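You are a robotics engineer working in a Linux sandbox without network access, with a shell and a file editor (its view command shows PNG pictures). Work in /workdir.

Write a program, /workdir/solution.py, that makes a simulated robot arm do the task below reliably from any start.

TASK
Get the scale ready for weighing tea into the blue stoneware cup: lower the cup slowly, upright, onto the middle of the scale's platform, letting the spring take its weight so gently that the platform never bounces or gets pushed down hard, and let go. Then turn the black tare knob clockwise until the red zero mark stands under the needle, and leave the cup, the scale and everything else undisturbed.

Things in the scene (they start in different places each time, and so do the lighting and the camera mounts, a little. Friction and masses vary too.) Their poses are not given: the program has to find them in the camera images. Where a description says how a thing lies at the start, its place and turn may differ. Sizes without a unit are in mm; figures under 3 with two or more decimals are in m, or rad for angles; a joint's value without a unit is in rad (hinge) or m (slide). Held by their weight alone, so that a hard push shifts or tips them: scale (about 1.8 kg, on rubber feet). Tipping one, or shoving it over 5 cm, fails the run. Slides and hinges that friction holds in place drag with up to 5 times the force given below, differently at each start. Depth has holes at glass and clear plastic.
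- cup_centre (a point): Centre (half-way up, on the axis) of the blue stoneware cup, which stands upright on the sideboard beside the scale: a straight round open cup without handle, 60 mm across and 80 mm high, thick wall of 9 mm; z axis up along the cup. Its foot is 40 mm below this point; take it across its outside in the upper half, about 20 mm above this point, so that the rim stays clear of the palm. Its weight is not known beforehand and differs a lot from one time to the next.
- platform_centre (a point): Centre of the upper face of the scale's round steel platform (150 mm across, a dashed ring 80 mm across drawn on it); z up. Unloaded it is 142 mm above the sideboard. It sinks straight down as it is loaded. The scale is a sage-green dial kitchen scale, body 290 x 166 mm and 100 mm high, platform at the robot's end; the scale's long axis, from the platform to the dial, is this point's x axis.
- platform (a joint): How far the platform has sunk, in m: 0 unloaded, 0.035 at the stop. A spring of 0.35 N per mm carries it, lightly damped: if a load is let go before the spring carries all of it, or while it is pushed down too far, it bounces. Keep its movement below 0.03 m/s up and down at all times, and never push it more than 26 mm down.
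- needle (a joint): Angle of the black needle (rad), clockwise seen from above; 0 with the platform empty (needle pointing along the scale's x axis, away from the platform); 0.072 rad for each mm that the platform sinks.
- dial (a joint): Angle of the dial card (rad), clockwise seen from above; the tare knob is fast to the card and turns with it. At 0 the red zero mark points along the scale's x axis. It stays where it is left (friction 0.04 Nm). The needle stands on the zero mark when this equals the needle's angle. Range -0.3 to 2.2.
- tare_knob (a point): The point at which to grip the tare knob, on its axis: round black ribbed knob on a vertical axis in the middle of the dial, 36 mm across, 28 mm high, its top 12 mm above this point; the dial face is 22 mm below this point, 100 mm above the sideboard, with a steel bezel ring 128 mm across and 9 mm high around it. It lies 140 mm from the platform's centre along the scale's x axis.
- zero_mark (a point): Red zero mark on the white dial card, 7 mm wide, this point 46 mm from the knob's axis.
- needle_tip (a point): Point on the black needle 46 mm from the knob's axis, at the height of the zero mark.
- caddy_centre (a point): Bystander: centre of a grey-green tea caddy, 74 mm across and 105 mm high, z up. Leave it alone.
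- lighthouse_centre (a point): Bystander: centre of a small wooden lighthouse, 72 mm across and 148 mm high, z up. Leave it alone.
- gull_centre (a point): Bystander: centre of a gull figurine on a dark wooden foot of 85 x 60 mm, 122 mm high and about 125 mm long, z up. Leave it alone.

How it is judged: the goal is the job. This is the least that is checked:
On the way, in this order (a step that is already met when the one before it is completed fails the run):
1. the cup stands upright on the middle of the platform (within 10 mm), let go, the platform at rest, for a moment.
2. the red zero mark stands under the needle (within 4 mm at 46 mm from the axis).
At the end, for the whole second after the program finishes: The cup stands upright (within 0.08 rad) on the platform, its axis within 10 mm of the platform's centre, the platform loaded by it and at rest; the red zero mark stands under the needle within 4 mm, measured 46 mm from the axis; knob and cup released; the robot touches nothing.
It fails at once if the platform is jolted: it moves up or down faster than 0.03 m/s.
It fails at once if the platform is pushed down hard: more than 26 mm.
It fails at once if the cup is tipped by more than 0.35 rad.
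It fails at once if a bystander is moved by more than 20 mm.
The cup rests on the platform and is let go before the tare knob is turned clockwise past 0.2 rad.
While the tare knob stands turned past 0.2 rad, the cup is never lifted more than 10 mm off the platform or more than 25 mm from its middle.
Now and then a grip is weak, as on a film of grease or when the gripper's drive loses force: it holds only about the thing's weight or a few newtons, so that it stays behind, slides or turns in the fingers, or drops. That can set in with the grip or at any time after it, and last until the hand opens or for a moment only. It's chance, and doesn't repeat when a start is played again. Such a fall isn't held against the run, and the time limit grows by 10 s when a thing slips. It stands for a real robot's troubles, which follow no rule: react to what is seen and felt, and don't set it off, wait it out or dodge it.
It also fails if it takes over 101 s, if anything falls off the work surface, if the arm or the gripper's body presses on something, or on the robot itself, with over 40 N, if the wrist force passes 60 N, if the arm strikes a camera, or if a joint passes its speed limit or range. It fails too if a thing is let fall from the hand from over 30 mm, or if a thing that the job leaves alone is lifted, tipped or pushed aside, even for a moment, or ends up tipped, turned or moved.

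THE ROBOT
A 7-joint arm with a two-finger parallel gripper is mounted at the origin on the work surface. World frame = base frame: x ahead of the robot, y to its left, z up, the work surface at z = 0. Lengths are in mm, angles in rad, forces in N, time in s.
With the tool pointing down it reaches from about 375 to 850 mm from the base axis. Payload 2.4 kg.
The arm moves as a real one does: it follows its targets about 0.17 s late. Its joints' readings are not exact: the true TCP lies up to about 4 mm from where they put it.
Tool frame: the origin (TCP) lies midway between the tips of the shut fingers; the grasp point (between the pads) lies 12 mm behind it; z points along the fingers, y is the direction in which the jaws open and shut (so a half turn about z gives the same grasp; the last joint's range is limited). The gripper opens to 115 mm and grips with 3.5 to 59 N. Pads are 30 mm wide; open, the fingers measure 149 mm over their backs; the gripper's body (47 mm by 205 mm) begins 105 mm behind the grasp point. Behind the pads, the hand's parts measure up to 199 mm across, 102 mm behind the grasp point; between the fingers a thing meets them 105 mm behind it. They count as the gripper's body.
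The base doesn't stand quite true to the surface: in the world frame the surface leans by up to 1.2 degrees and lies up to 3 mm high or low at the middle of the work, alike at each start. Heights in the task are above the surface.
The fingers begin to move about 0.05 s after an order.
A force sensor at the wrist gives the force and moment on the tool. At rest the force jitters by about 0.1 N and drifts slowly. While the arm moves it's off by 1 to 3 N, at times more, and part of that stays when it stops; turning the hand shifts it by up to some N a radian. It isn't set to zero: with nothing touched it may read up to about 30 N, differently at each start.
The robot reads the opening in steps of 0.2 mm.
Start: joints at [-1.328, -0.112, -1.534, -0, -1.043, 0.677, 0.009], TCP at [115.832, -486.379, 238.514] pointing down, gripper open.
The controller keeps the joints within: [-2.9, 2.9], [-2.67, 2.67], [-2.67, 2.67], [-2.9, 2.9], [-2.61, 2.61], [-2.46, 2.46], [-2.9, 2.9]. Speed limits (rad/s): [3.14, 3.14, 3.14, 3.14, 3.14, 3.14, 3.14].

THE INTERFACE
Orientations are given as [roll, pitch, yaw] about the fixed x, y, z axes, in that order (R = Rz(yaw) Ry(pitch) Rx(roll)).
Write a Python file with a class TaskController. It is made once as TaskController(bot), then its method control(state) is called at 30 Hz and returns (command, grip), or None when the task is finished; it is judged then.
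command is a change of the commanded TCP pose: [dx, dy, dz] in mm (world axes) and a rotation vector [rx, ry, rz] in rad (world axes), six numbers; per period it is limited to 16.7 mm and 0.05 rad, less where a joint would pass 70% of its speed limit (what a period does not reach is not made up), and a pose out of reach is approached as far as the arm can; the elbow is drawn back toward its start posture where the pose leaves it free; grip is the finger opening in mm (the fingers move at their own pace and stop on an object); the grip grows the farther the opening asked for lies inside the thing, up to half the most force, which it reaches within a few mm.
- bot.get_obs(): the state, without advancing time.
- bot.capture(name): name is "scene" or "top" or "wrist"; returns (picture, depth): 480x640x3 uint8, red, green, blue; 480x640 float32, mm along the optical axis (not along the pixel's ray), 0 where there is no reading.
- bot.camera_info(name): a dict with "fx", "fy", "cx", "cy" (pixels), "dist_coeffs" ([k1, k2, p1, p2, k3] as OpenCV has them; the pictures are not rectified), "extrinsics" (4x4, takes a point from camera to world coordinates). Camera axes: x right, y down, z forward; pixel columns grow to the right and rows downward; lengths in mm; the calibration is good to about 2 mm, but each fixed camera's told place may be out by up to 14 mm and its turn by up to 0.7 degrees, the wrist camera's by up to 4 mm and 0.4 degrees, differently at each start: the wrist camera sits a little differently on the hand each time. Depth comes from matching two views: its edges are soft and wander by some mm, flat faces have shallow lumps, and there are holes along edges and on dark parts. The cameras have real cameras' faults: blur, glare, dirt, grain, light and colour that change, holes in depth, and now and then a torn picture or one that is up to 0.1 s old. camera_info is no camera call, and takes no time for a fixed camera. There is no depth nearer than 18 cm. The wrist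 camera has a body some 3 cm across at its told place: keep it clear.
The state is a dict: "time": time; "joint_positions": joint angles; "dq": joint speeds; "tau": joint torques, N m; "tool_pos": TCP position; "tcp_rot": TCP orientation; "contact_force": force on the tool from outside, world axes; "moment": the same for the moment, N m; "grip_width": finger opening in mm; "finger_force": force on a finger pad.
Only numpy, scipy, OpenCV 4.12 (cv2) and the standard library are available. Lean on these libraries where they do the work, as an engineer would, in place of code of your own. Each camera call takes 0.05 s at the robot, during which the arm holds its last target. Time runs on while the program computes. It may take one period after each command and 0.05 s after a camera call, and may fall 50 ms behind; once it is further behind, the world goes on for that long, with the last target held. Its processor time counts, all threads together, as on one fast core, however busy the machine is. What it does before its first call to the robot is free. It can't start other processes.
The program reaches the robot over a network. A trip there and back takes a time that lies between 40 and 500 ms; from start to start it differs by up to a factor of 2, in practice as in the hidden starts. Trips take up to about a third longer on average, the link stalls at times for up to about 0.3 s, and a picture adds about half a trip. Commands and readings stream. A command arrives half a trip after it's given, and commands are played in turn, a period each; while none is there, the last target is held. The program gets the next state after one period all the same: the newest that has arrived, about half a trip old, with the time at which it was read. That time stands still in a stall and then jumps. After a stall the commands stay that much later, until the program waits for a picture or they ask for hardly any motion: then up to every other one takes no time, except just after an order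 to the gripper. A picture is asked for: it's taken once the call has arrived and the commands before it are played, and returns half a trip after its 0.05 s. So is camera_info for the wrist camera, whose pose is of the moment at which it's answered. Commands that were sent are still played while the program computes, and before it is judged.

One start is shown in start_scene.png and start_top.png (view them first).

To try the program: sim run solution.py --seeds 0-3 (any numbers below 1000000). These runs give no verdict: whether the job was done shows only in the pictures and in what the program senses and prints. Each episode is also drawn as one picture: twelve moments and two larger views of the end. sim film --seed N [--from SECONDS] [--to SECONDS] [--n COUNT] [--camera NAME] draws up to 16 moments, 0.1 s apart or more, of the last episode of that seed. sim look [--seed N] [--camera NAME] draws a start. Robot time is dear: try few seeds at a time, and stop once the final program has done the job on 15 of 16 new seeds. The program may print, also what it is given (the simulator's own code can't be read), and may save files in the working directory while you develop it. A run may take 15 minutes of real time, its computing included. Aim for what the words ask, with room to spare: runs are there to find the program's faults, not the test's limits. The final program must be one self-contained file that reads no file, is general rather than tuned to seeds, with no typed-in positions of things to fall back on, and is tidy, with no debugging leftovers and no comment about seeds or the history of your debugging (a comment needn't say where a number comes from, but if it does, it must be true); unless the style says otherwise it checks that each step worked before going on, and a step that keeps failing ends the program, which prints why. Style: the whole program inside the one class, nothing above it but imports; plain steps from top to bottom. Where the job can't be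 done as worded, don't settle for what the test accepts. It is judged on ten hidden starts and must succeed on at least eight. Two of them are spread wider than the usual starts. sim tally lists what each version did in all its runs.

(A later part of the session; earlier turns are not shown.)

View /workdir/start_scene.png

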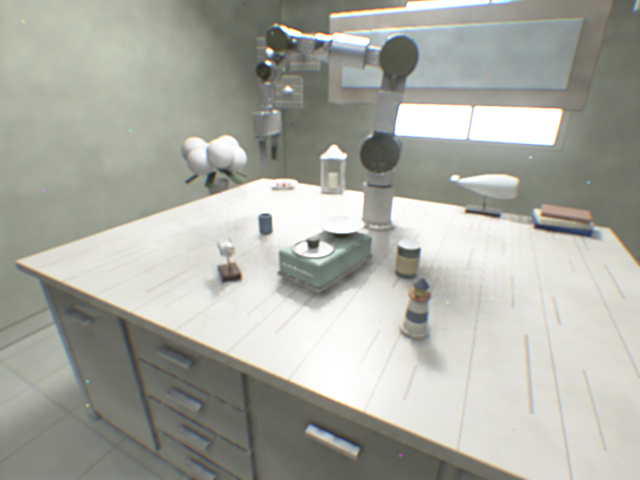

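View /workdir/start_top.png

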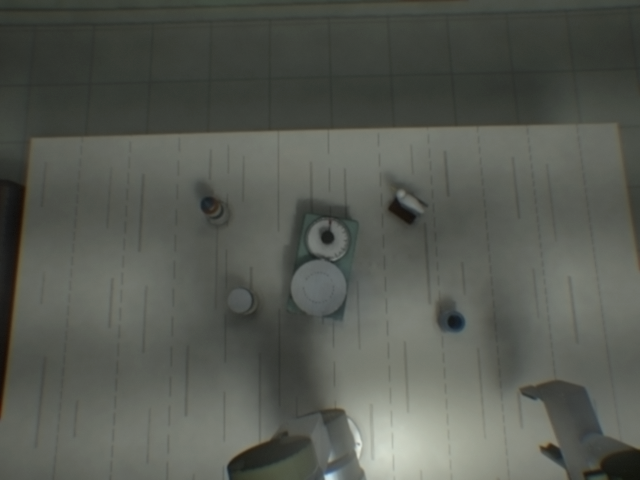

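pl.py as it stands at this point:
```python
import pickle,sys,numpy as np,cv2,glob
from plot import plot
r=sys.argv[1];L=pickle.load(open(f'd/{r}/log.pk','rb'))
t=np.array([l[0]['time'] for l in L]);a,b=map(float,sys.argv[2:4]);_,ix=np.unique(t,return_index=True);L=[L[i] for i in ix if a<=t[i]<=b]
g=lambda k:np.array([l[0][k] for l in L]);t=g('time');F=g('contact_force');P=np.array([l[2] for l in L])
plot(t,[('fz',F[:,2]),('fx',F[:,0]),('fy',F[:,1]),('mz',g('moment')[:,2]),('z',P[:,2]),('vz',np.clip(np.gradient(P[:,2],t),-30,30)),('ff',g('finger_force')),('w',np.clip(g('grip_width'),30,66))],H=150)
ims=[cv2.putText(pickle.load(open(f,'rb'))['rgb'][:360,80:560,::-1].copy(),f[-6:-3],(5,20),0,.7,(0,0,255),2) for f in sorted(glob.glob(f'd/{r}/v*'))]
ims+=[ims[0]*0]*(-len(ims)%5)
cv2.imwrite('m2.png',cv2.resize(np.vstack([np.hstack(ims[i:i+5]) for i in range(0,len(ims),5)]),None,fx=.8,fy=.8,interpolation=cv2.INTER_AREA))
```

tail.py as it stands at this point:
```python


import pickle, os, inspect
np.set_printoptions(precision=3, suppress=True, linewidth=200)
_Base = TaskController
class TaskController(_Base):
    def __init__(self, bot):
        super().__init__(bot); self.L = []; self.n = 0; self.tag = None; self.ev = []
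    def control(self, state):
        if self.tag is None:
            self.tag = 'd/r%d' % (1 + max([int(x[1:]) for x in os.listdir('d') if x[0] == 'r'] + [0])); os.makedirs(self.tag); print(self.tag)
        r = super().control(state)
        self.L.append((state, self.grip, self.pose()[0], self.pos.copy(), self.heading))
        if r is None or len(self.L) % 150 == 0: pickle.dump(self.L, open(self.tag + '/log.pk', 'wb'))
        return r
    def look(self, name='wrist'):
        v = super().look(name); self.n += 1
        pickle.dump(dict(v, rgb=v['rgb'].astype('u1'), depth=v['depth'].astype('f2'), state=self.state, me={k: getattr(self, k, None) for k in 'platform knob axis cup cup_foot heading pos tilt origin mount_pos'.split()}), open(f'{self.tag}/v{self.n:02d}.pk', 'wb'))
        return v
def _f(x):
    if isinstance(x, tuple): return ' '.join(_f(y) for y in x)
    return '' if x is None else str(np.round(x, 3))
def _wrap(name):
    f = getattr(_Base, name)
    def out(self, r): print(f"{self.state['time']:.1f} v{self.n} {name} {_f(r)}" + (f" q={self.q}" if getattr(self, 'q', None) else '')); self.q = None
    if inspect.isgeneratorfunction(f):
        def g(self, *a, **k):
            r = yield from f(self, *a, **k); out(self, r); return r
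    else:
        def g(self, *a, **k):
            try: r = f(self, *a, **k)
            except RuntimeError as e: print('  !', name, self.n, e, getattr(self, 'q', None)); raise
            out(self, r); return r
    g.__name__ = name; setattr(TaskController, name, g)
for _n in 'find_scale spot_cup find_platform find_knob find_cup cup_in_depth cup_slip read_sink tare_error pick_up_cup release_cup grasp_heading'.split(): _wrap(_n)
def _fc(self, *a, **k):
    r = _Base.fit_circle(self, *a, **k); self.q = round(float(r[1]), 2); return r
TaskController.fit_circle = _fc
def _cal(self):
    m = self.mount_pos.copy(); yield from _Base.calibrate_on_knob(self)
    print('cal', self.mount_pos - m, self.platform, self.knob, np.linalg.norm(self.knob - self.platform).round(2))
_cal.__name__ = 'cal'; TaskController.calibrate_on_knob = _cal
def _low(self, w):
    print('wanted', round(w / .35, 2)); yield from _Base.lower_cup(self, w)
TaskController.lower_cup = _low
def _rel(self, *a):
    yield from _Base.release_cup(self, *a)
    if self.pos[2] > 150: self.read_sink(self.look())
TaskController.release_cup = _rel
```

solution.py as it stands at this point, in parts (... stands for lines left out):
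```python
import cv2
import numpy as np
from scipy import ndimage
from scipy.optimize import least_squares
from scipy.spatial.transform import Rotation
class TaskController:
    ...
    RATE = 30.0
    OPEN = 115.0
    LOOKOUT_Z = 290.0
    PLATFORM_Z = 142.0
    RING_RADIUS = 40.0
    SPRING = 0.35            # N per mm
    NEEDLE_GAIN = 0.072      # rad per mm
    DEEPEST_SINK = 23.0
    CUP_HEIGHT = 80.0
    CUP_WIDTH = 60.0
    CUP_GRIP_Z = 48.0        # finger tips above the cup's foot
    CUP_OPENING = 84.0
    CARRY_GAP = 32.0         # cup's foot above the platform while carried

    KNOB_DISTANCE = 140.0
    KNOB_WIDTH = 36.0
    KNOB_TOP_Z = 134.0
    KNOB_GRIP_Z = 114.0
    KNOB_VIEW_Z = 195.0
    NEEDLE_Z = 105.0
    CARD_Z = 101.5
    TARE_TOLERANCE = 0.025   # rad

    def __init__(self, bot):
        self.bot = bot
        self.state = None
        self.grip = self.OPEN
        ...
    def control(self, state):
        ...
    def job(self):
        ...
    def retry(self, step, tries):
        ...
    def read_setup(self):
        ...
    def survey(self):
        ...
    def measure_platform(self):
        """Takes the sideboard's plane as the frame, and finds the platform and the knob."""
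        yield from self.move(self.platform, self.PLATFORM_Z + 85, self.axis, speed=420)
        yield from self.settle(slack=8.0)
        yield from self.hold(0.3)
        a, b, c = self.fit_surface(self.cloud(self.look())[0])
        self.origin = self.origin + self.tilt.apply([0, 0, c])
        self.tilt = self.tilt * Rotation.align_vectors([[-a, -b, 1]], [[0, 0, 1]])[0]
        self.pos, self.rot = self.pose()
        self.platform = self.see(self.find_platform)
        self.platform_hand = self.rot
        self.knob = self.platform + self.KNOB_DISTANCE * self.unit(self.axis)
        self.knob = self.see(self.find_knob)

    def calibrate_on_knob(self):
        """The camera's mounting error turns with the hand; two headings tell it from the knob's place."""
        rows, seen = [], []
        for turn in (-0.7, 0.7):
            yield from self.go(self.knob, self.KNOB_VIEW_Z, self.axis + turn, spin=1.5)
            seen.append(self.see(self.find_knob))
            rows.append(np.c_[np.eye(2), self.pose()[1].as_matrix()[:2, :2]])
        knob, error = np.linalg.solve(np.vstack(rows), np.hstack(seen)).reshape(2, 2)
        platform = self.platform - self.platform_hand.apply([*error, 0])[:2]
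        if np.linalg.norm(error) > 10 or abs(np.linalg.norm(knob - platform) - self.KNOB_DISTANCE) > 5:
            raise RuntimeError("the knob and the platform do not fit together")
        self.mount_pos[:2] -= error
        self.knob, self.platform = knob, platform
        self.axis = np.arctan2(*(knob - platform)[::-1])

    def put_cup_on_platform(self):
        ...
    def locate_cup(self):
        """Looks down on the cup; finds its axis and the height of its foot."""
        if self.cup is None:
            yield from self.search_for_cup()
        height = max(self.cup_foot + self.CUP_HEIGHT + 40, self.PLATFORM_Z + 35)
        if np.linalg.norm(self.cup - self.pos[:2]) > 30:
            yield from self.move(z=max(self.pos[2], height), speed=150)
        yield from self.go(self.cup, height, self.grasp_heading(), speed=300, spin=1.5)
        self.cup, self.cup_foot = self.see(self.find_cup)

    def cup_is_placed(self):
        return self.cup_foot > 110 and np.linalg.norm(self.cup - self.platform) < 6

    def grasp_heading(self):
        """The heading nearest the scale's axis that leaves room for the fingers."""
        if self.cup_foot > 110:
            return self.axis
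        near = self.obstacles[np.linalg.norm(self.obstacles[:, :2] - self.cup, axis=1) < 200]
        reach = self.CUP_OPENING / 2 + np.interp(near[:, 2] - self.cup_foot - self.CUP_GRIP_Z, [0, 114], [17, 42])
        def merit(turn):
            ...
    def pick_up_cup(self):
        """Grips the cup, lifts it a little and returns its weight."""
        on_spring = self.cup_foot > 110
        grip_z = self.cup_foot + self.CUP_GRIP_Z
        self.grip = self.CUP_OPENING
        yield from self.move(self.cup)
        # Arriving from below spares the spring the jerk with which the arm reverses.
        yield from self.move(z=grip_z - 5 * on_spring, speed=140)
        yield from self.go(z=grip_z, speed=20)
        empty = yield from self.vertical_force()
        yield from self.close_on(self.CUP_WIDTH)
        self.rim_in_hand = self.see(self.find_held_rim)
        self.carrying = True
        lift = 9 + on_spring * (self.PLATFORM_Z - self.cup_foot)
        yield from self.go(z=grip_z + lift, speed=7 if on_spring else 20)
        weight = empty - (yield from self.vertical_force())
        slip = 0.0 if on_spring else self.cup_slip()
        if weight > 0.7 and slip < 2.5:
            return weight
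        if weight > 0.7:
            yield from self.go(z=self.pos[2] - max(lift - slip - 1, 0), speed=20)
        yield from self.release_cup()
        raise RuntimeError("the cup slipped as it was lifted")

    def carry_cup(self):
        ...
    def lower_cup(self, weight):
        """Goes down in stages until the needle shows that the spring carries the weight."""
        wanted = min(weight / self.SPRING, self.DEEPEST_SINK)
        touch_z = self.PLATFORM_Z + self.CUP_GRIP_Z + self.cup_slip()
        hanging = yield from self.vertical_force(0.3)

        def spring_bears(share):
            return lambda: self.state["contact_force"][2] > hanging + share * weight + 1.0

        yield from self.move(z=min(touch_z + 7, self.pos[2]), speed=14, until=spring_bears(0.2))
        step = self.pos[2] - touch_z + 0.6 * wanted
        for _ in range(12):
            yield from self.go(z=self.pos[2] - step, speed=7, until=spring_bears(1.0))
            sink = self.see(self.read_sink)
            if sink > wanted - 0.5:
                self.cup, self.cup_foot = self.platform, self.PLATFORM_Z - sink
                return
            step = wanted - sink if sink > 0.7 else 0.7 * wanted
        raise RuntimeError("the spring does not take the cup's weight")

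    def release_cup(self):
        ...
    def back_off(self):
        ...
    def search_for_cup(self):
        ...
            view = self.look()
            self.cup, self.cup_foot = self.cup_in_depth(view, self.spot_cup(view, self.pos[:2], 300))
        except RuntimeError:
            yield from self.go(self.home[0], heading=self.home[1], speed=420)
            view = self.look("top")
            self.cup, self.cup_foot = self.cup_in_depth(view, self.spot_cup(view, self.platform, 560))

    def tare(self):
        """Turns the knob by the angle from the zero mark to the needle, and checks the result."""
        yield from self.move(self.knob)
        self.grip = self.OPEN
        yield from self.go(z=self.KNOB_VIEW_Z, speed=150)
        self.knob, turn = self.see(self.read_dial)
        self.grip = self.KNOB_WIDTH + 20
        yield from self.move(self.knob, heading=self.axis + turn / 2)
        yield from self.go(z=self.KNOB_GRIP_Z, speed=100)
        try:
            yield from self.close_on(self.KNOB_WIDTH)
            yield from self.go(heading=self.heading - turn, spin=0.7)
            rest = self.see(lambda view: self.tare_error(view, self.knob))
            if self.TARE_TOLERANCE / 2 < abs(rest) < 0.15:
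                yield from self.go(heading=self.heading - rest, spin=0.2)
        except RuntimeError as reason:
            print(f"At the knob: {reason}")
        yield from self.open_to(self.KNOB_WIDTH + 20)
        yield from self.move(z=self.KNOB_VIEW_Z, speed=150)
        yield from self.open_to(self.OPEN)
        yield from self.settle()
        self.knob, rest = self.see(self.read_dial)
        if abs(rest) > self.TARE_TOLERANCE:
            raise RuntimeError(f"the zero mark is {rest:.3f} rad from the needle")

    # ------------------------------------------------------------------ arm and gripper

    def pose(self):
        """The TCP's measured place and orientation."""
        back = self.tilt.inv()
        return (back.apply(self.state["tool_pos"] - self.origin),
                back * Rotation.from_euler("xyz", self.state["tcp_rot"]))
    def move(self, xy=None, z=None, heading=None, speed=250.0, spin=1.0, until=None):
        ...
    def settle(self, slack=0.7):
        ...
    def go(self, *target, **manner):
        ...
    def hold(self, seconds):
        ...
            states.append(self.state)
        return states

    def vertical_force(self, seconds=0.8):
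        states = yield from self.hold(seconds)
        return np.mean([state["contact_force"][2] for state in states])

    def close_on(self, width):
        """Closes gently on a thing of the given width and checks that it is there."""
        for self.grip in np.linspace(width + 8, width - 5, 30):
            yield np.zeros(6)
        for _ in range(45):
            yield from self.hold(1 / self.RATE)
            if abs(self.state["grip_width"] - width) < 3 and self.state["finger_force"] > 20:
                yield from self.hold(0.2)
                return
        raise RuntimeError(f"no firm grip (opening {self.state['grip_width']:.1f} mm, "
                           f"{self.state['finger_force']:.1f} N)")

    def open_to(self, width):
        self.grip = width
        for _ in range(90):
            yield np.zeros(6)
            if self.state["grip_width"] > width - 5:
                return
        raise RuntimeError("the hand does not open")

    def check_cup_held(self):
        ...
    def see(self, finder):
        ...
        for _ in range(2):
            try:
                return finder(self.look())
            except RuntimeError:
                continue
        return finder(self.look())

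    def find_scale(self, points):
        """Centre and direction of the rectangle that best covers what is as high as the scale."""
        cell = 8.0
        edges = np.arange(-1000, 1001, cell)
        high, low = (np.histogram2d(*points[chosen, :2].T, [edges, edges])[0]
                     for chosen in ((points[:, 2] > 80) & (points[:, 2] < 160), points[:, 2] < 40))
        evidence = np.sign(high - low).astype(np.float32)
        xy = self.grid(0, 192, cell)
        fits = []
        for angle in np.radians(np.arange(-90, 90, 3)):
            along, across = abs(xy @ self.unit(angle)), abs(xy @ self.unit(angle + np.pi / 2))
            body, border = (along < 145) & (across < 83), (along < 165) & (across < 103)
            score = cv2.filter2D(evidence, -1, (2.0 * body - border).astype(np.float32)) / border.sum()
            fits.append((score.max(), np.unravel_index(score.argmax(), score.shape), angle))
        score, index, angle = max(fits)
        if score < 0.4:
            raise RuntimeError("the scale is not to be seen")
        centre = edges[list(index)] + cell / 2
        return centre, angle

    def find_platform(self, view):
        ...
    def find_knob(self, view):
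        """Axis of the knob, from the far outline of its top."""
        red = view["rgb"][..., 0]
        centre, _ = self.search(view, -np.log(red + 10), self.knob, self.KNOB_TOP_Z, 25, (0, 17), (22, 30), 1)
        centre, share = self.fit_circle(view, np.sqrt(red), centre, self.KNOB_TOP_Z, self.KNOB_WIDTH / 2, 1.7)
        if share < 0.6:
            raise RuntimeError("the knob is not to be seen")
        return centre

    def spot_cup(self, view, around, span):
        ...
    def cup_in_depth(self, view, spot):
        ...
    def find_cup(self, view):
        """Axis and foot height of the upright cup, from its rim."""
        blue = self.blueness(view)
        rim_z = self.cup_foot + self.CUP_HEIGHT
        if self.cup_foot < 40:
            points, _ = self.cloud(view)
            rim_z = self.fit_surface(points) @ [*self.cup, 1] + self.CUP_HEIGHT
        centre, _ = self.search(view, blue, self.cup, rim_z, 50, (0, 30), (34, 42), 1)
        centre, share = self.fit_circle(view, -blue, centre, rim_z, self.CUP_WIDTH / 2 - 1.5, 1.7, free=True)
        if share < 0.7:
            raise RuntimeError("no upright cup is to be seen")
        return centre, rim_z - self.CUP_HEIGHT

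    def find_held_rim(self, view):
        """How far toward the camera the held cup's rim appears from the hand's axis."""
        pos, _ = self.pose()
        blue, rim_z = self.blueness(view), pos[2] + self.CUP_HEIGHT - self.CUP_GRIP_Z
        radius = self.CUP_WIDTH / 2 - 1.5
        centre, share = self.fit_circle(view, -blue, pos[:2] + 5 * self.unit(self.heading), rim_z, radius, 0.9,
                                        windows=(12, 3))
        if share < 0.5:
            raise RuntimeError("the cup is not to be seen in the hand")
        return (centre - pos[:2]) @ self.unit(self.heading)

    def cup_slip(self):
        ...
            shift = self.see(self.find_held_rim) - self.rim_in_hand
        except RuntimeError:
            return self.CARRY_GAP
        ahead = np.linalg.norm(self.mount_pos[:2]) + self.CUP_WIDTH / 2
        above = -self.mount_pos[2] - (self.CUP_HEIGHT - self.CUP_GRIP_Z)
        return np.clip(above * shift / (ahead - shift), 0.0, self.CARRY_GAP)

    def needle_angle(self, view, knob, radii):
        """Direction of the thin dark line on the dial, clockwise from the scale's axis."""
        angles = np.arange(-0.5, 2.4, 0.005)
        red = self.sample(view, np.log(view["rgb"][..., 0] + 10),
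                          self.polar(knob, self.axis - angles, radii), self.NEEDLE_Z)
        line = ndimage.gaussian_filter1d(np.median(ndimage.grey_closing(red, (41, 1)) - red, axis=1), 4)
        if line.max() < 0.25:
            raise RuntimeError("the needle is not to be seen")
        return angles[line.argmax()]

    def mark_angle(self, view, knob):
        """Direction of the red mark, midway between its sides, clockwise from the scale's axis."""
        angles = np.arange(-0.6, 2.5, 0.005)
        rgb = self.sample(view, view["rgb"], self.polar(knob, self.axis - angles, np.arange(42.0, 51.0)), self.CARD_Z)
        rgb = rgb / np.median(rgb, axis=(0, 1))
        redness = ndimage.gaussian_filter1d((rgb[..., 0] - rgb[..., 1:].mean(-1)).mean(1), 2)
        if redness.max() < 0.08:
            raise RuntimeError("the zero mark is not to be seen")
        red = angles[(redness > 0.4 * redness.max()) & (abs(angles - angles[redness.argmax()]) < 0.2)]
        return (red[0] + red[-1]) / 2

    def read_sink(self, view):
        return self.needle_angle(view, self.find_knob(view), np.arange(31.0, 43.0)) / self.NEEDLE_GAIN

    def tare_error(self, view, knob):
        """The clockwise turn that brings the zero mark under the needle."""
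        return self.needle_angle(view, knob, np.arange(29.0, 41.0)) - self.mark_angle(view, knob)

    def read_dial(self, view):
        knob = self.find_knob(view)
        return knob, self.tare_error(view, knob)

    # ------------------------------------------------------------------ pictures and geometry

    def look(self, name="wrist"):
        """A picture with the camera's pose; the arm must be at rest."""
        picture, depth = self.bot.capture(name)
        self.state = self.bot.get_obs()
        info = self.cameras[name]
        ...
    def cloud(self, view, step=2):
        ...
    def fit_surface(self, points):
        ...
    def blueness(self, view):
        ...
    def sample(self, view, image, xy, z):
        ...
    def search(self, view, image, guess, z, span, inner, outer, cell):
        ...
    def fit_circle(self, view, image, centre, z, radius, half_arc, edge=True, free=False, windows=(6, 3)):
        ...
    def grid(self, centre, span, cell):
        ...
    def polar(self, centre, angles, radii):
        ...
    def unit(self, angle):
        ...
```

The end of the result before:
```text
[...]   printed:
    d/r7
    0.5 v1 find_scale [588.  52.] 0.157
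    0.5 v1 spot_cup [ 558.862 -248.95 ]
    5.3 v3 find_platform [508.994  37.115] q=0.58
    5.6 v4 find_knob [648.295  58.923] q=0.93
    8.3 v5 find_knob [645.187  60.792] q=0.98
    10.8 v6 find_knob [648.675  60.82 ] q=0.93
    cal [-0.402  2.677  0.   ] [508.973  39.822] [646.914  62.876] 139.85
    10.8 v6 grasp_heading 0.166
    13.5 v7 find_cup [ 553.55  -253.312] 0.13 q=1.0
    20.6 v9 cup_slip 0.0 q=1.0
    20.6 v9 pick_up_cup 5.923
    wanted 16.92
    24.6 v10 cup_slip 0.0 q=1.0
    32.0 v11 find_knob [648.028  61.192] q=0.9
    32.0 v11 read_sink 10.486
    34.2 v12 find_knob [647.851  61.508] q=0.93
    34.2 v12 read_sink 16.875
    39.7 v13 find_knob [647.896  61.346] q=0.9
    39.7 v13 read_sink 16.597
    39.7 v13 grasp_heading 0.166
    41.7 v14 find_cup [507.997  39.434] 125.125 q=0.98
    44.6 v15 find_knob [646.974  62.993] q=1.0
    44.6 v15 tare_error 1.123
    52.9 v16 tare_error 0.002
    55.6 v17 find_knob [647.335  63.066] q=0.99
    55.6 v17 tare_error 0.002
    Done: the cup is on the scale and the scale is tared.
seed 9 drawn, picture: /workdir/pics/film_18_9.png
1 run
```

```bash
cd /workdir; cat > show.py <<'E'
import pickle,sys,cv2,numpy as np
from solution import TaskController
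c=TaskController(None)
ims=[]
for a in sys.argv[1:]:
    r,n=a.split(':');v=pickle.load(open(f'd/r{r}/v{int(n):02d}.pk','rb'))
    im=cv2.resize(v['rgb'][140:350,210:420,::-1],None,fx=2,fy=2,interpolation=cv2.INTER_CUBIC)
    v['rgb']=v['rgb'].astype('f4');b=cv2.applyColorMap(np.clip(c.blueness(v)*300+60,0,255).astype('u1'),cv2.COLORMAP_JET)
    ims.append(np.vstack([cv2.putText(im,a,(5,20),0,.7,(0,0,255),2),cv2.resize(b[140:350,210:420],None,fx=2,fy=2)]))
ims+=[ims[0]*0]*(-len(ims)%5)
cv2.imwrite('m.png',np.vstack([np.hstack(ims[i:i+5]) for i in range(0,len(ims),5)]))
E
python3 show.py 2:8 2:10 4:8 4:9 4:10 6:9 6:10 4:15 4:16 4:17
```

View /workdir/m.png

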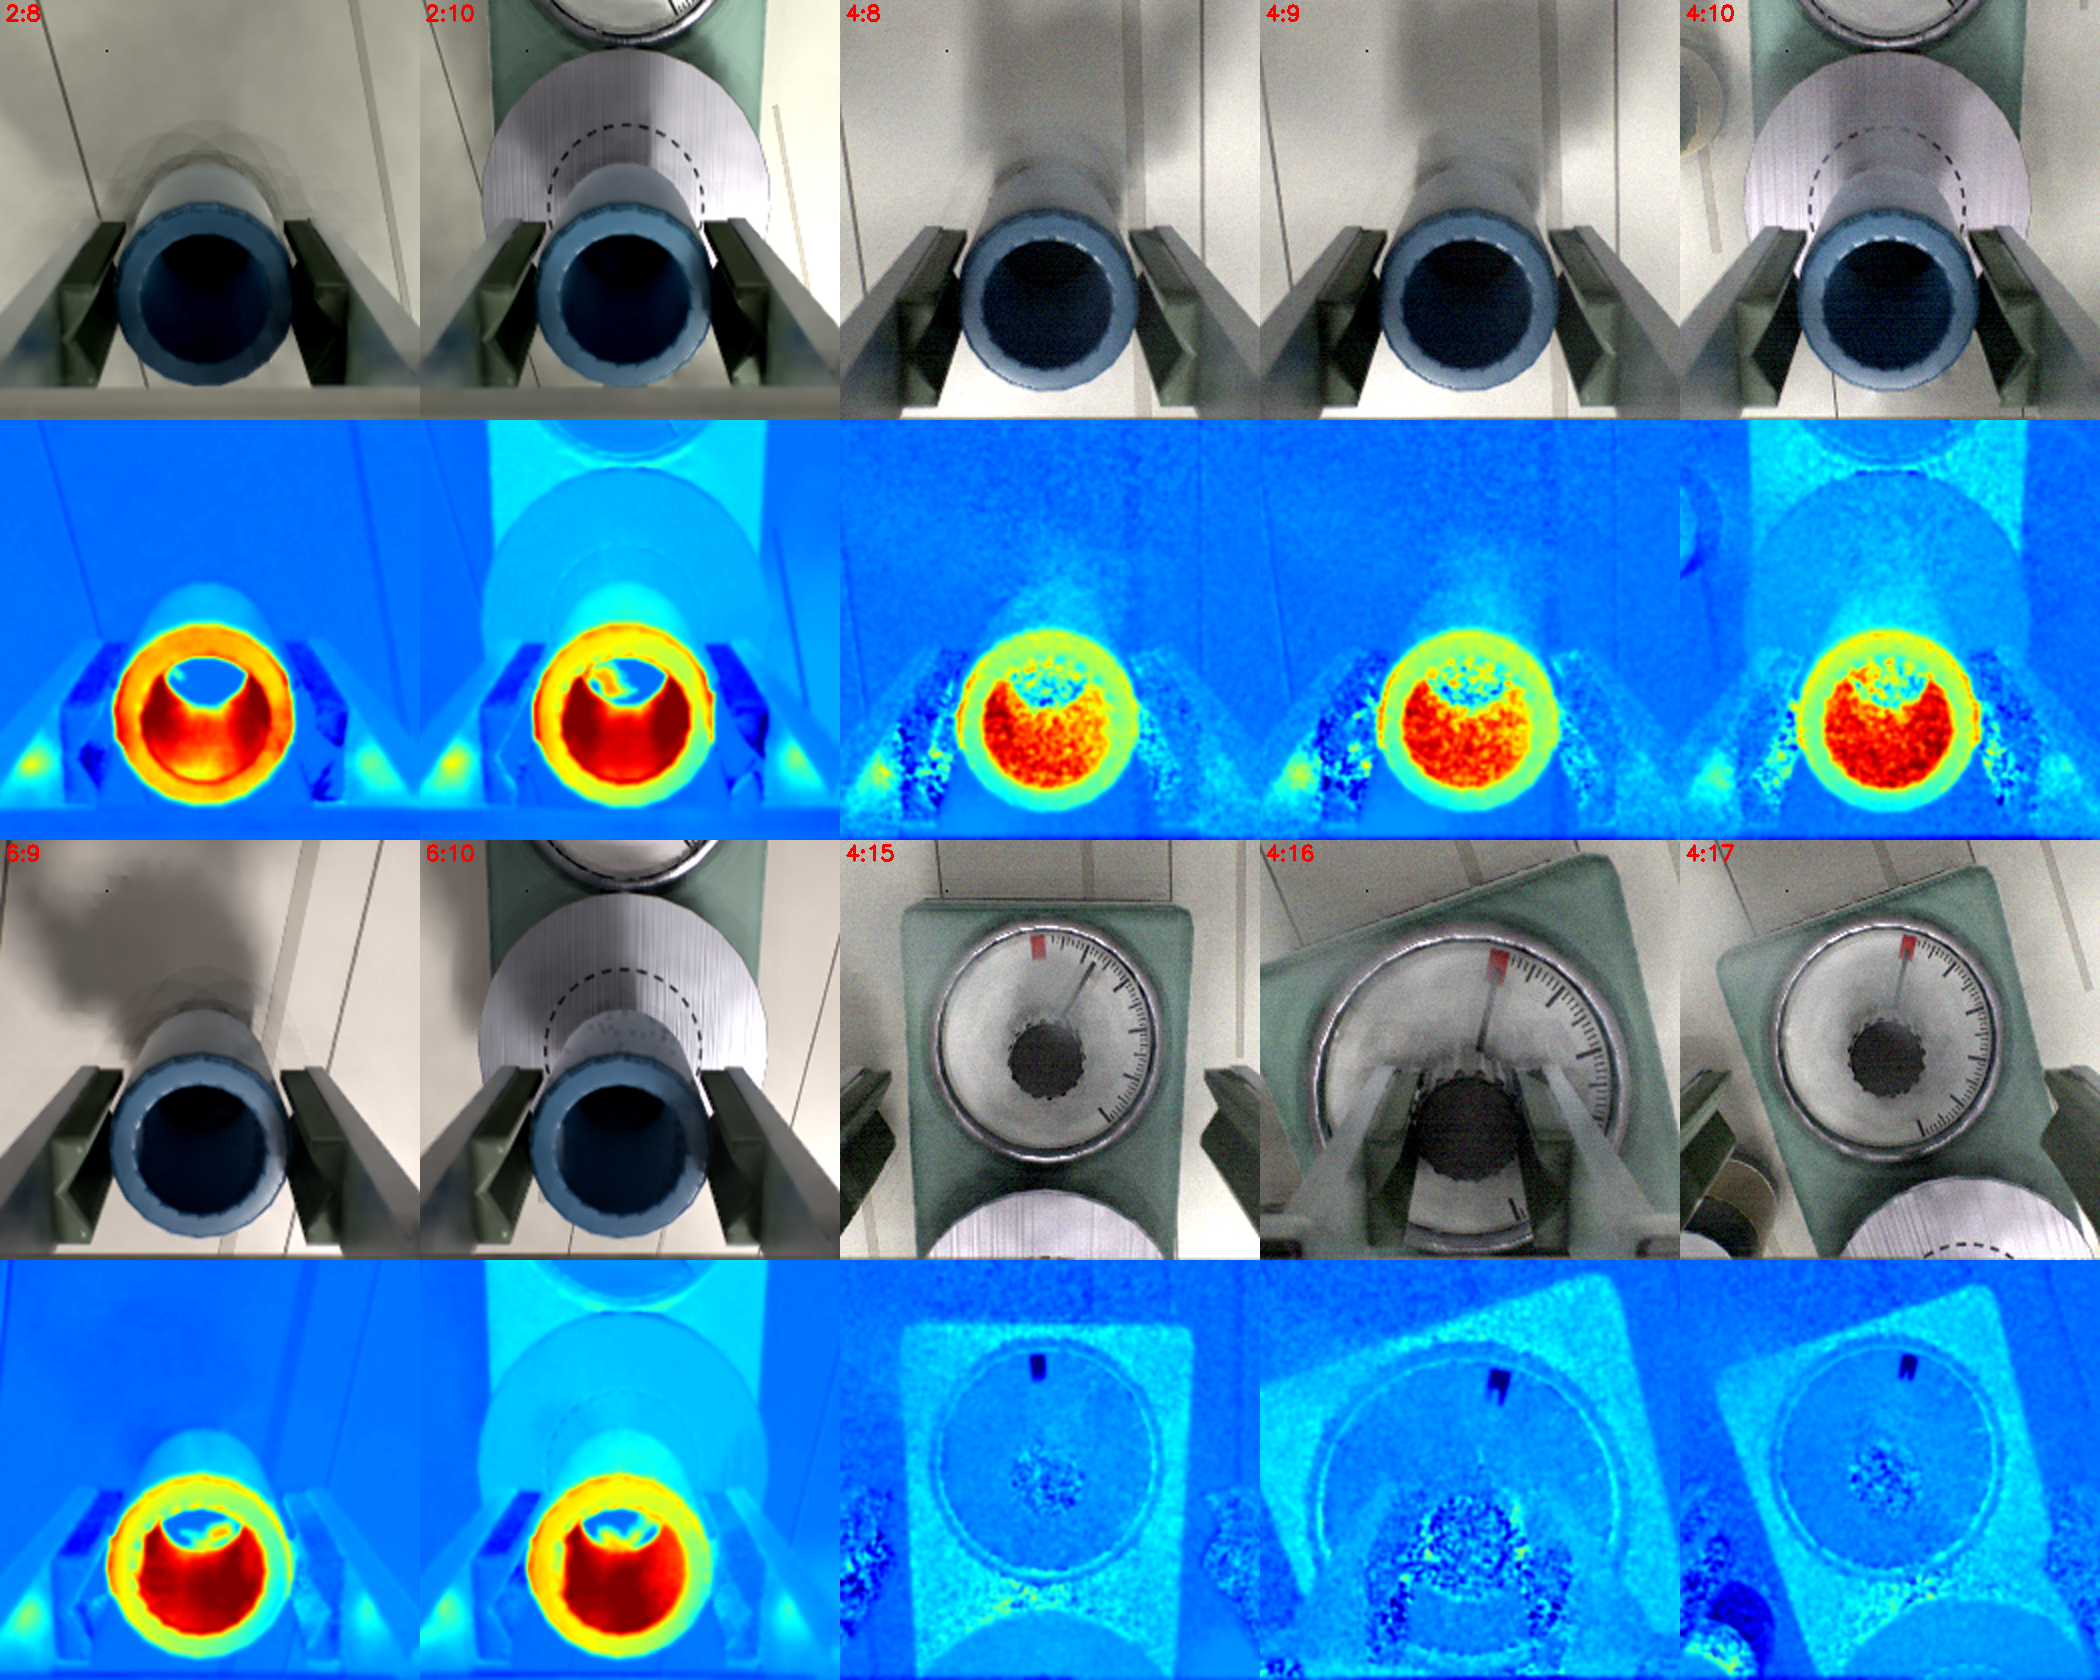

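```bash
cd /workdir; cat > off.py <<'E'
import pickle,glob,cv2,numpy as np
from scipy import ndimage
from solution import TaskController
np.set_printoptions(precision=3,suppress=True,linewidth=200)
def load(r,n):
    v=pickle.load(open(f'd/r{r}/v{n:02d}.pk','rb'));v['rgb']=v['rgb'].astype('f4');v['depth']=v['depth'].astype('f4')
    c=TaskController(None);c.__dict__.update(v['me']);c.state=v['state'];return c,v
E
cat > t.py <<'E'
from off import *
rows=[]
for r in range(1,8):
    o=[]
    for n in (8,9,10,11,12):
        c,v=load(r,n);pos=c.pose()[0];b=np.clip(c.blueness(v),0,.25)
        ce,sh=c.fit_circle(v,-b,pos[:2]+5*c.unit(c.heading),pos[2]+32,29.5,.9,windows=(12,3));o.append((round((ce-pos[:2])@c.unit(c.heading),2).item(),round(sh,2).item()))
    c,v=load(r,7);b=np.clip(c.blueness(v),0,.25);p=c.find_cup(v);ce,sh=c.fit_circle(v,-b,p[0],p[1]+80,29.5,1.7,free=True);ce2,sh2=c.fit_circle(v,-b,p[0],p[1]+80,29.5,1.7)
    print(r,o,ce-p[0],sh,ce2-p[0],sh2)
for r in range(1,8):
    N=len(glob.glob(f'd/r{r}/v*'));o=[]
    for n in [5,6]+list(range(10,min(N,19)+1)):
        c,v=load(r,n)
        try:k=c.knob if c.pos[2]<120 else c.find_knob(v)
        except RuntimeError: continue
        A=np.arange(-.5,2.4,.005)
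        im=c.sample(v,np.log(v['rgb'][...,0]+10),c.polar(k,c.axis-A,np.arange(29,42.)),105)
        line=np.median(ndimage.gaussian_filter1d(im,6,axis=0,order=2),axis=1)*36*4
        i=line.argmax();rest=line[(abs(A-A[i])>.15)&(abs(A-A[i])<.5)].max()
        o.append(f'{n}:{A[i]:.3f}/{line[i]:.2f}/{rest:.2f}')
    print(r,*o)
    res=[]
    for z in (100,103,106,109):
        x=[]
        for n in (5,6):
            c,v=load(r,n);k=c.find_knob(v);c.NEEDLE_Z=c.CARD_Z=z
            try:x.append((c.needle_angle(v,k,np.arange(29.,41)),c.mark_angle(v,k)))
            except RuntimeError:x.append((np.nan,np.nan))
        res.append(np.subtract(*x))
    print('   parallax needle/mark',np.array(res).T.tolist().__repr__() if 0 else np.array(res).T.ravel())
E
python3 t.py
```

```text
1 [(0.05, 1.0), (0.08, 1.0), (0.4, 1.0), (0.26, 1.0), (0.25, 1.0)] [0.037 0.078] 1.0 [0.07  0.072] 1.0
2 [(0.83, 1.0), (0.85, 1.0), (0.37, 1.0), (0.45, 1.0), (0.47, 1.0)] [0.101 0.041] 1.0 [ 0.556 -0.12 ] 1.0
3 [(-1.01, 1.0), (-1.0, 1.0), (-1.14, 1.0), (-1.27, 1.0), (-1.26, 1.0)] [-0.264 -0.097] 1.0 [-0.34  -0.066] 1.0
4 [(0.13, 1.0), (0.17, 1.0), (-0.14, 1.0), (-0.07, 1.0), (-0.13, 1.0)] [-0.021  0.004] 1.0 [ 0.892 -0.189] 1.0
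5 [(0.08, 1.0), (0.1, 1.0), (0.31, 1.0), (0.07, 1.0), (0.07, 1.0)] [ 0.106 -0.032] 1.0 [ 0.143 -0.028] 1.0
6 [(-0.88, 1.0), (-0.87, 1.0), (-0.89, 1.0), (-0.92, 1.0), (-0.92, 1.0)] [0.113 0.206] 1.0 [0.592 0.196] 1.0
7 [(-0.74, 1.0), (-0.73, 1.0), (-0.88, 1.0), (-0.94, 1.0), (-0.94, 1.0)] [-0.169 -0.014] 1.0 [0.677 0.207] 1.0
1 5:0.010/3.01/0.07 6:0.010/3.15/0.06 10:0.015/2.86/-0.01 11:0.390/3.13/0.02 12:0.675/3.42/0.02 13:0.635/3.21/0.02 14:0.640/3.08/0.02 15:0.635/2.27/0.06 16:0.655/2.25/0.06 17:0.635/2.38/0.06
   parallax needle/mark [-0.045 -0.02   0.01   0.035 -0.025 -0.008  0.013  0.035]
2 5:-0.005/3.88/0.12 6:-0.005/2.55/0.11 10:0.010/3.80/0.05 11:0.005/3.75/0.06 12:0.605/2.84/0.04 13:0.955/2.24/0.01 14:0.925/2.23/-0.00 15:0.925/1.90/0.03 16:0.910/1.64/-0.02 17:0.930/3.24/0.13 18:0.915/1.79/0.03
   parallax needle/mark [-0.045 -0.015  0.015  0.04  -0.023 -0.003  0.02   0.035]
3 5:-0.005/2.83/0.07 6:-0.015/3.15/0.06 10:0.015/4.07/0.00 11:0.735/3.16/0.03 12:1.135/2.63/0.05 13:1.115/2.64/0.03 14:1.100/2.58/0.10 15:1.100/2.85/0.11 16:1.125/2.95/0.15 17:1.100/2.93/0.11
   parallax needle/mark [-0.035 -0.01   0.015  0.045 -0.023 -0.003  0.015  0.035]
4 5:0.035/1.37/0.07 6:0.030/0.89/0.12 10:0.005/3.04/0.03 11:0.110/2.91/0.07 12:0.485/2.70/0.04 13:0.540/2.66/0.04 14:0.535/2.35/0.01 15:0.540/0.60/0.06 16:0.560/0.38/0.03 17:0.540/0.34/0.01 18:0.535/0.34/0.06 19:0.535/0.32/0.04
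   parallax needle/mark [-0.045 -0.015  0.015  0.04  -0.025 -0.003  0.015  0.035]
5 5:0.020/2.47/0.08 6:0.010/2.56/0.06 10:0.005/2.18/-0.01 11:0.555/1.84/0.07 12:0.860/1.81/0.02 13:0.905/1.90/0.05 14:0.900/2.15/0.09 15:0.875/2.18/0.06 16:0.885/2.64/0.10 17:0.880/2.32/0.09
   parallax needle/mark [-0.035 -0.01   0.02   0.045 -0.023  0.003  0.02   0.04 ]
6 5:0.000/3.77/0.10 6:-0.015/2.03/0.09 10:0.010/2.91/0.01 11:0.480/1.99/-0.01 12:0.685/1.87/-0.01 13:0.700/1.77/-0.00 14:0.705/1.92/0.01 15:0.680/1.48/0.05 16:0.695/2.19/0.07 17:0.695/1.83/0.03
   parallax needle/mark [-0.03   0.     0.025  0.055 -0.02   0.003  0.02   0.045]
7 5:0.010/1.29/0.04 6:0.000/1.86/0.05 10:0.010/2.29/-0.01 11:0.750/2.26/0.01 12:1.215/2.15/0.05 13:1.195/2.18/0.05 14:1.195/2.06/0.02 15:1.190/1.81/0.09 16:1.205/1.17/0.09 17:1.190/1.11/0.05
   parallax needle/mark [-0.03   0.     0.025  0.055 -0.013  0.008  0.028  0.048]
```

```bash
cd /workdir; python3 - <<'E'
s=open('solution.py').read()
def rep(a,b):
    global s
    assert s.count(a)==1,a
    s=s.replace(a,b)
def between(a,b,new):
    global s
    i=s.index(a);j=s.index(b,i);s=s[:i]+new+s[j:]
rep("NEEDLE_Z = 105.0","NEEDLE_Z = 104.5");rep("CARD_Z = 101.5","MARK_Z = 103.0");s=s.replace("CARD_Z","MARK_Z")
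rep('''        self.platform = self.see(self.find_platform)
        self.platform_hand = self.rot
        self.knob = self.platform + self.KNOB_DISTANCE * self.unit(self.axis)
        self.knob = self.see(self.find_knob)
''','''        self.platform = yield from self.inspect(self.find_platform)
        self.platform_hand = self.rot
        self.knob = self.platform + self.KNOB_DISTANCE * self.unit(self.axis)
''')
rep("and finds the platform and the knob.","and finds the platform in it.")
rep('''            seen.append(self.see(self.find_knob))
''','''            self.knob = yield from self.inspect(self.find_knob)
            seen.append(self.knob)
''')
rep("self.cup, self.cup_foot = self.see(self.find_cup)","self.cup, self.cup_foot = yield from self.inspect(self.find_cup)")
rep('''        yield from self.move(self.cup)
''','''        yield from self.move(self.cup, heading=self.grasp_heading())
''')
rep('''            sink = self.see(self.read_sink)
''','''            try:
                sink = self.see(self.read_sink)
            except RuntimeError:
                sink = ((yield from self.vertical_force()) - hanging) / self.SPRING
''')
rep('''until the needle shows that the spring carries the weight."""''','''until the needle (or else the wrist force) shows that the spring has the weight."""''')
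between("    def tare(self):","    # ------------------------------------------------------------------ arm",'''    def tare(self):
        """Turns the knob by the angle from the zero mark to the needle, and checks the result."""
        self.grip = self.OPEN
        yield from self.move(self.knob)
        yield from self.go(z=self.KNOB_VIEW_Z, speed=150)
        self.knob, turn = yield from self.inspect(self.read_dial)
        yield from self.turn_knob(turn)
        self.knob, rest = yield from self.inspect(self.read_dial)
        if abs(rest) > self.TARE_TOLERANCE:
            raise RuntimeError(f"the zero mark is {rest:.3f} rad from the needle")

    def turn_knob(self, turn):
        """Grips, turns clockwise and withdraws; the jaws stay across the scale, away from the cup."""
        self.grip = self.KNOB_OPENING
        yield from self.move(self.knob, heading=self.axis + turn / 2)
        yield from self.go(z=self.KNOB_GRIP_Z, speed=100)
        if (yield from self.close_on(self.KNOB_WIDTH)):
            yield from self.go(heading=self.heading - turn, spin=0.7)
        yield from self.open_to(self.KNOB_OPENING)
        yield from self.move(z=self.KNOB_VIEW_Z, speed=150)
        yield from self.open_to(self.OPEN)
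        yield from self.settle()

''')
rep("    KNOB_TOP_Z","    KNOB_OPENING = 56.0\n    KNOB_TOP_Z")
rep('''        yield from self.close_on(self.CUP_WIDTH)
''','''        if not (yield from self.close_on(self.CUP_WIDTH)):
            raise RuntimeError("there is no firm grip on the cup")
''')
between("    def close_on","    def open_to",'''    def close_on(self, width):
        """Closes gently on a thing of the given width; returns whether it is held firmly."""
        for opening in np.linspace(width + 8, width - 5, 30):
            self.grip = opening
            yield np.zeros(6)
        for _ in range(45):
            yield np.zeros(6)
            if abs(self.state["grip_width"] - width) < 3 and self.state["finger_force"] > 20:
                yield from self.hold(0.3)
                return True
        return False

''')
rep('''    def find_scale(self''','''    def inspect(self, finder):
        """Like see, but turns the hand for another view if glare or shadow hides the thing."""
        for turn in (0.4, -0.8):
            try:
                return self.see(finder)
            except RuntimeError:
                yield from self.go(heading=self.heading + turn)
        return self.see(finder)

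    def find_scale(self''')
rep("        blue = self.blueness(view)\n        rim_z","        blue = np.clip(self.blueness(view), 0, self.RIM_BLUE)\n        rim_z")
rep("self.CUP_WIDTH / 2 - 1.5, 1.7, free=True)","self.CUP_WIDTH / 2, 1.7, free=True)")
between("        blue, rim_z = self.blueness(view), pos","        if share < 0.5",'''        blue = np.clip(self.blueness(view), 0, self.RIM_BLUE)
        rim_z = pos[2] + self.CUP_HEIGHT - self.CUP_GRIP_Z
        guess = pos[:2] + 5 * self.unit(self.heading)
        centre, share = self.fit_circle(view, -blue, guess, rim_z, self.CUP_WIDTH / 2, 0.9, windows=(12, 3))
''')
rep("    CARRY_GAP","    RIM_BLUE = 0.25          # blueness is cut off here, so the bluer inside makes no edge\n    CARRY_GAP")
between("    def needle_angle","    def mark_angle",'''    def needle_angle(self, view, knob):
        """Direction of the thin dark line on the dial, clockwise from the scale's axis."""
        angles = np.arange(-0.5, 2.2, 0.005)
        places = self.polar(knob, self.axis - angles, np.arange(30.0, 43.0))
        red = self.sample(view, np.log(view["rgb"][..., 0] + 10), places, self.NEEDLE_Z)
        line = np.median(ndimage.gaussian_filter1d(red, 6, axis=0, order=2), axis=1)
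        best = angles[line.argmax()]
        if line.max() < max(0.0015, 2 * line[abs(angles - best) > 0.2].max()):
            raise RuntimeError("the needle is not to be seen")
        return best

''')
between("    def read_sink","    # ------------------------------------------------------------------ pictures",'''    def read_sink(self, view):
        """How far the platform has sunk, by the needle."""
        return self.needle_angle(view, self.find_knob(view)) / self.NEEDLE_GAIN

    def read_dial(self, view):
        """The knob's axis, and the clockwise turn that brings the zero mark under the needle."""
        knob = self.find_knob(view)
        return knob, self.needle_angle(view, knob) - self.mark_angle(view, knob)

''')
open('solution.py','w').write(s)
t=open('tail.py').read().replace('find_knob find_cup','find_cup').replace('tare_error','read_dial').replace(' grasp_heading','')
open('tail.py','w').write(t)
E
cat > t.py <<'E'
from off import *
for r in range(1,8):
    N=len(glob.glob(f'd/r{r}/v*'));o=[]
    for n in [5,6]+list(range(10,min(N,22)+1)):
        c,v=load(r,n)
        if c.pos[2]<120: continue
        try:o.append('%d:%.2f/%.3f'%(n,c.read_sink(v),c.read_dial(v)[1]))
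        except RuntimeError as e:o.append(f'{n}:{e}')
    print(r,*o)
E
python3 t.py
cat > inj.py <<'E'

_L = TaskController
class TaskController(_L):
    def lower_cup(self, w):
        yield from _L.lower_cup(self, w - 1.0)
    def tare(self):
        yield from self.hold(.1)
E
cat solution.py tail.py inj.py > dev.py; sim run dev.py --seeds 6; python3 pl.py r8 28 42
```

View /workdir/m.png

```text
1 5:0.07/-0.098 6:0.14/-0.100 10:0.21/-0.093 11:5.42/0.288 12:9.31/0.565 13:8.82/0.530 14:8.82/0.533 15:8.82/0.538 17:8.89/-0.008
2 5:-0.07/-0.093 6:-0.07/-0.095 10:0.14/-0.090 11:0.07/-0.095 12:8.40/0.513 13:13.26/0.860 14:12.78/0.823 15:12.85/0.828 16:12.71/0.823 18:12.71/0.008
3 5:-0.14/0.085 6:-0.14/0.082 10:0.28/0.087 11:10.21/0.788 12:15.63/1.173 13:15.42/1.158 14:15.35/1.160 15:15.35/1.153 17:15.35/0.002
4 5:0.49/0.102 6:0.49/0.100 10:0.14/0.102 11:1.53/0.198 12:6.67/0.568 13:7.50/0.628 14:7.50/0.625 15:7.50/0.628 17:7.36/-0.008 18:7.57/0.005 19:7.43/-0.005 20:7.50/0.002 21:7.43/-0.005 22:7.50/0.002
5 5:0.21/0.092 6:0.21/0.095 10:0.07/0.095 11:7.71/0.638 12:11.88/0.935 13:12.50/0.980 14:12.43/0.978 15:12.22/0.960 17:12.22/-0.003
6 5:-0.07/0.090 6:-0.21/0.082 10:0.14/0.085 11:6.60/0.548 12:9.51/0.758 13:9.58/0.763 14:9.72/0.770 15:9.51/0.755 17:9.58/0.010
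7 5:0.07/-0.073 6:0.00/-0.070 10:0.14/-0.075 11:10.35/0.688 12:16.81/1.148 13:16.60/1.135 14:16.60/1.133 15:16.46/1.123 17:16.46/0.002
seed 6: ran (39.92 s, 0.34 s of it while the program computed)
  peaks (forces smoothed over 0.04 s; joint_speed as a share of its limit): {'wrist_N': 3.44, 'joint_speed': 0.47}
  printed:
    d/r8
    0.6 v1 find_scale [532.  76.] -0.052
    0.6 v1 spot_cup [ 512.096 -280.336]
    5.3 v3 find_platform [471.562  83.275] q=0.58
    cal [-1.238  1.656  0.   ] [472.885  84.863] [612.454  74.057] 139.99
    13.5 v6 find_cup [ 518.066 -268.774] 1.463 q=1.0
    21.1 v8 cup_slip 0.06 q=1.0
    21.1 v8 pick_up_cup 2.465
    wanted 4.18
    25.5 v9 cup_slip 0.0 q=1.0
    31.3 v10 read_sink 2.708 q=0.95
    32.5 v11 read_sink 4.236 q=0.95
    36.1 v12 read_sink 7.5 q=0.95
    38.3 v13 find_cup [473.478  84.908] 137.764 q=1.0
    Done: the cup is on the scale and the scale is tared.
seed 6 drawn, picture: /workdir/pics/film_19_6.png
1 run
```

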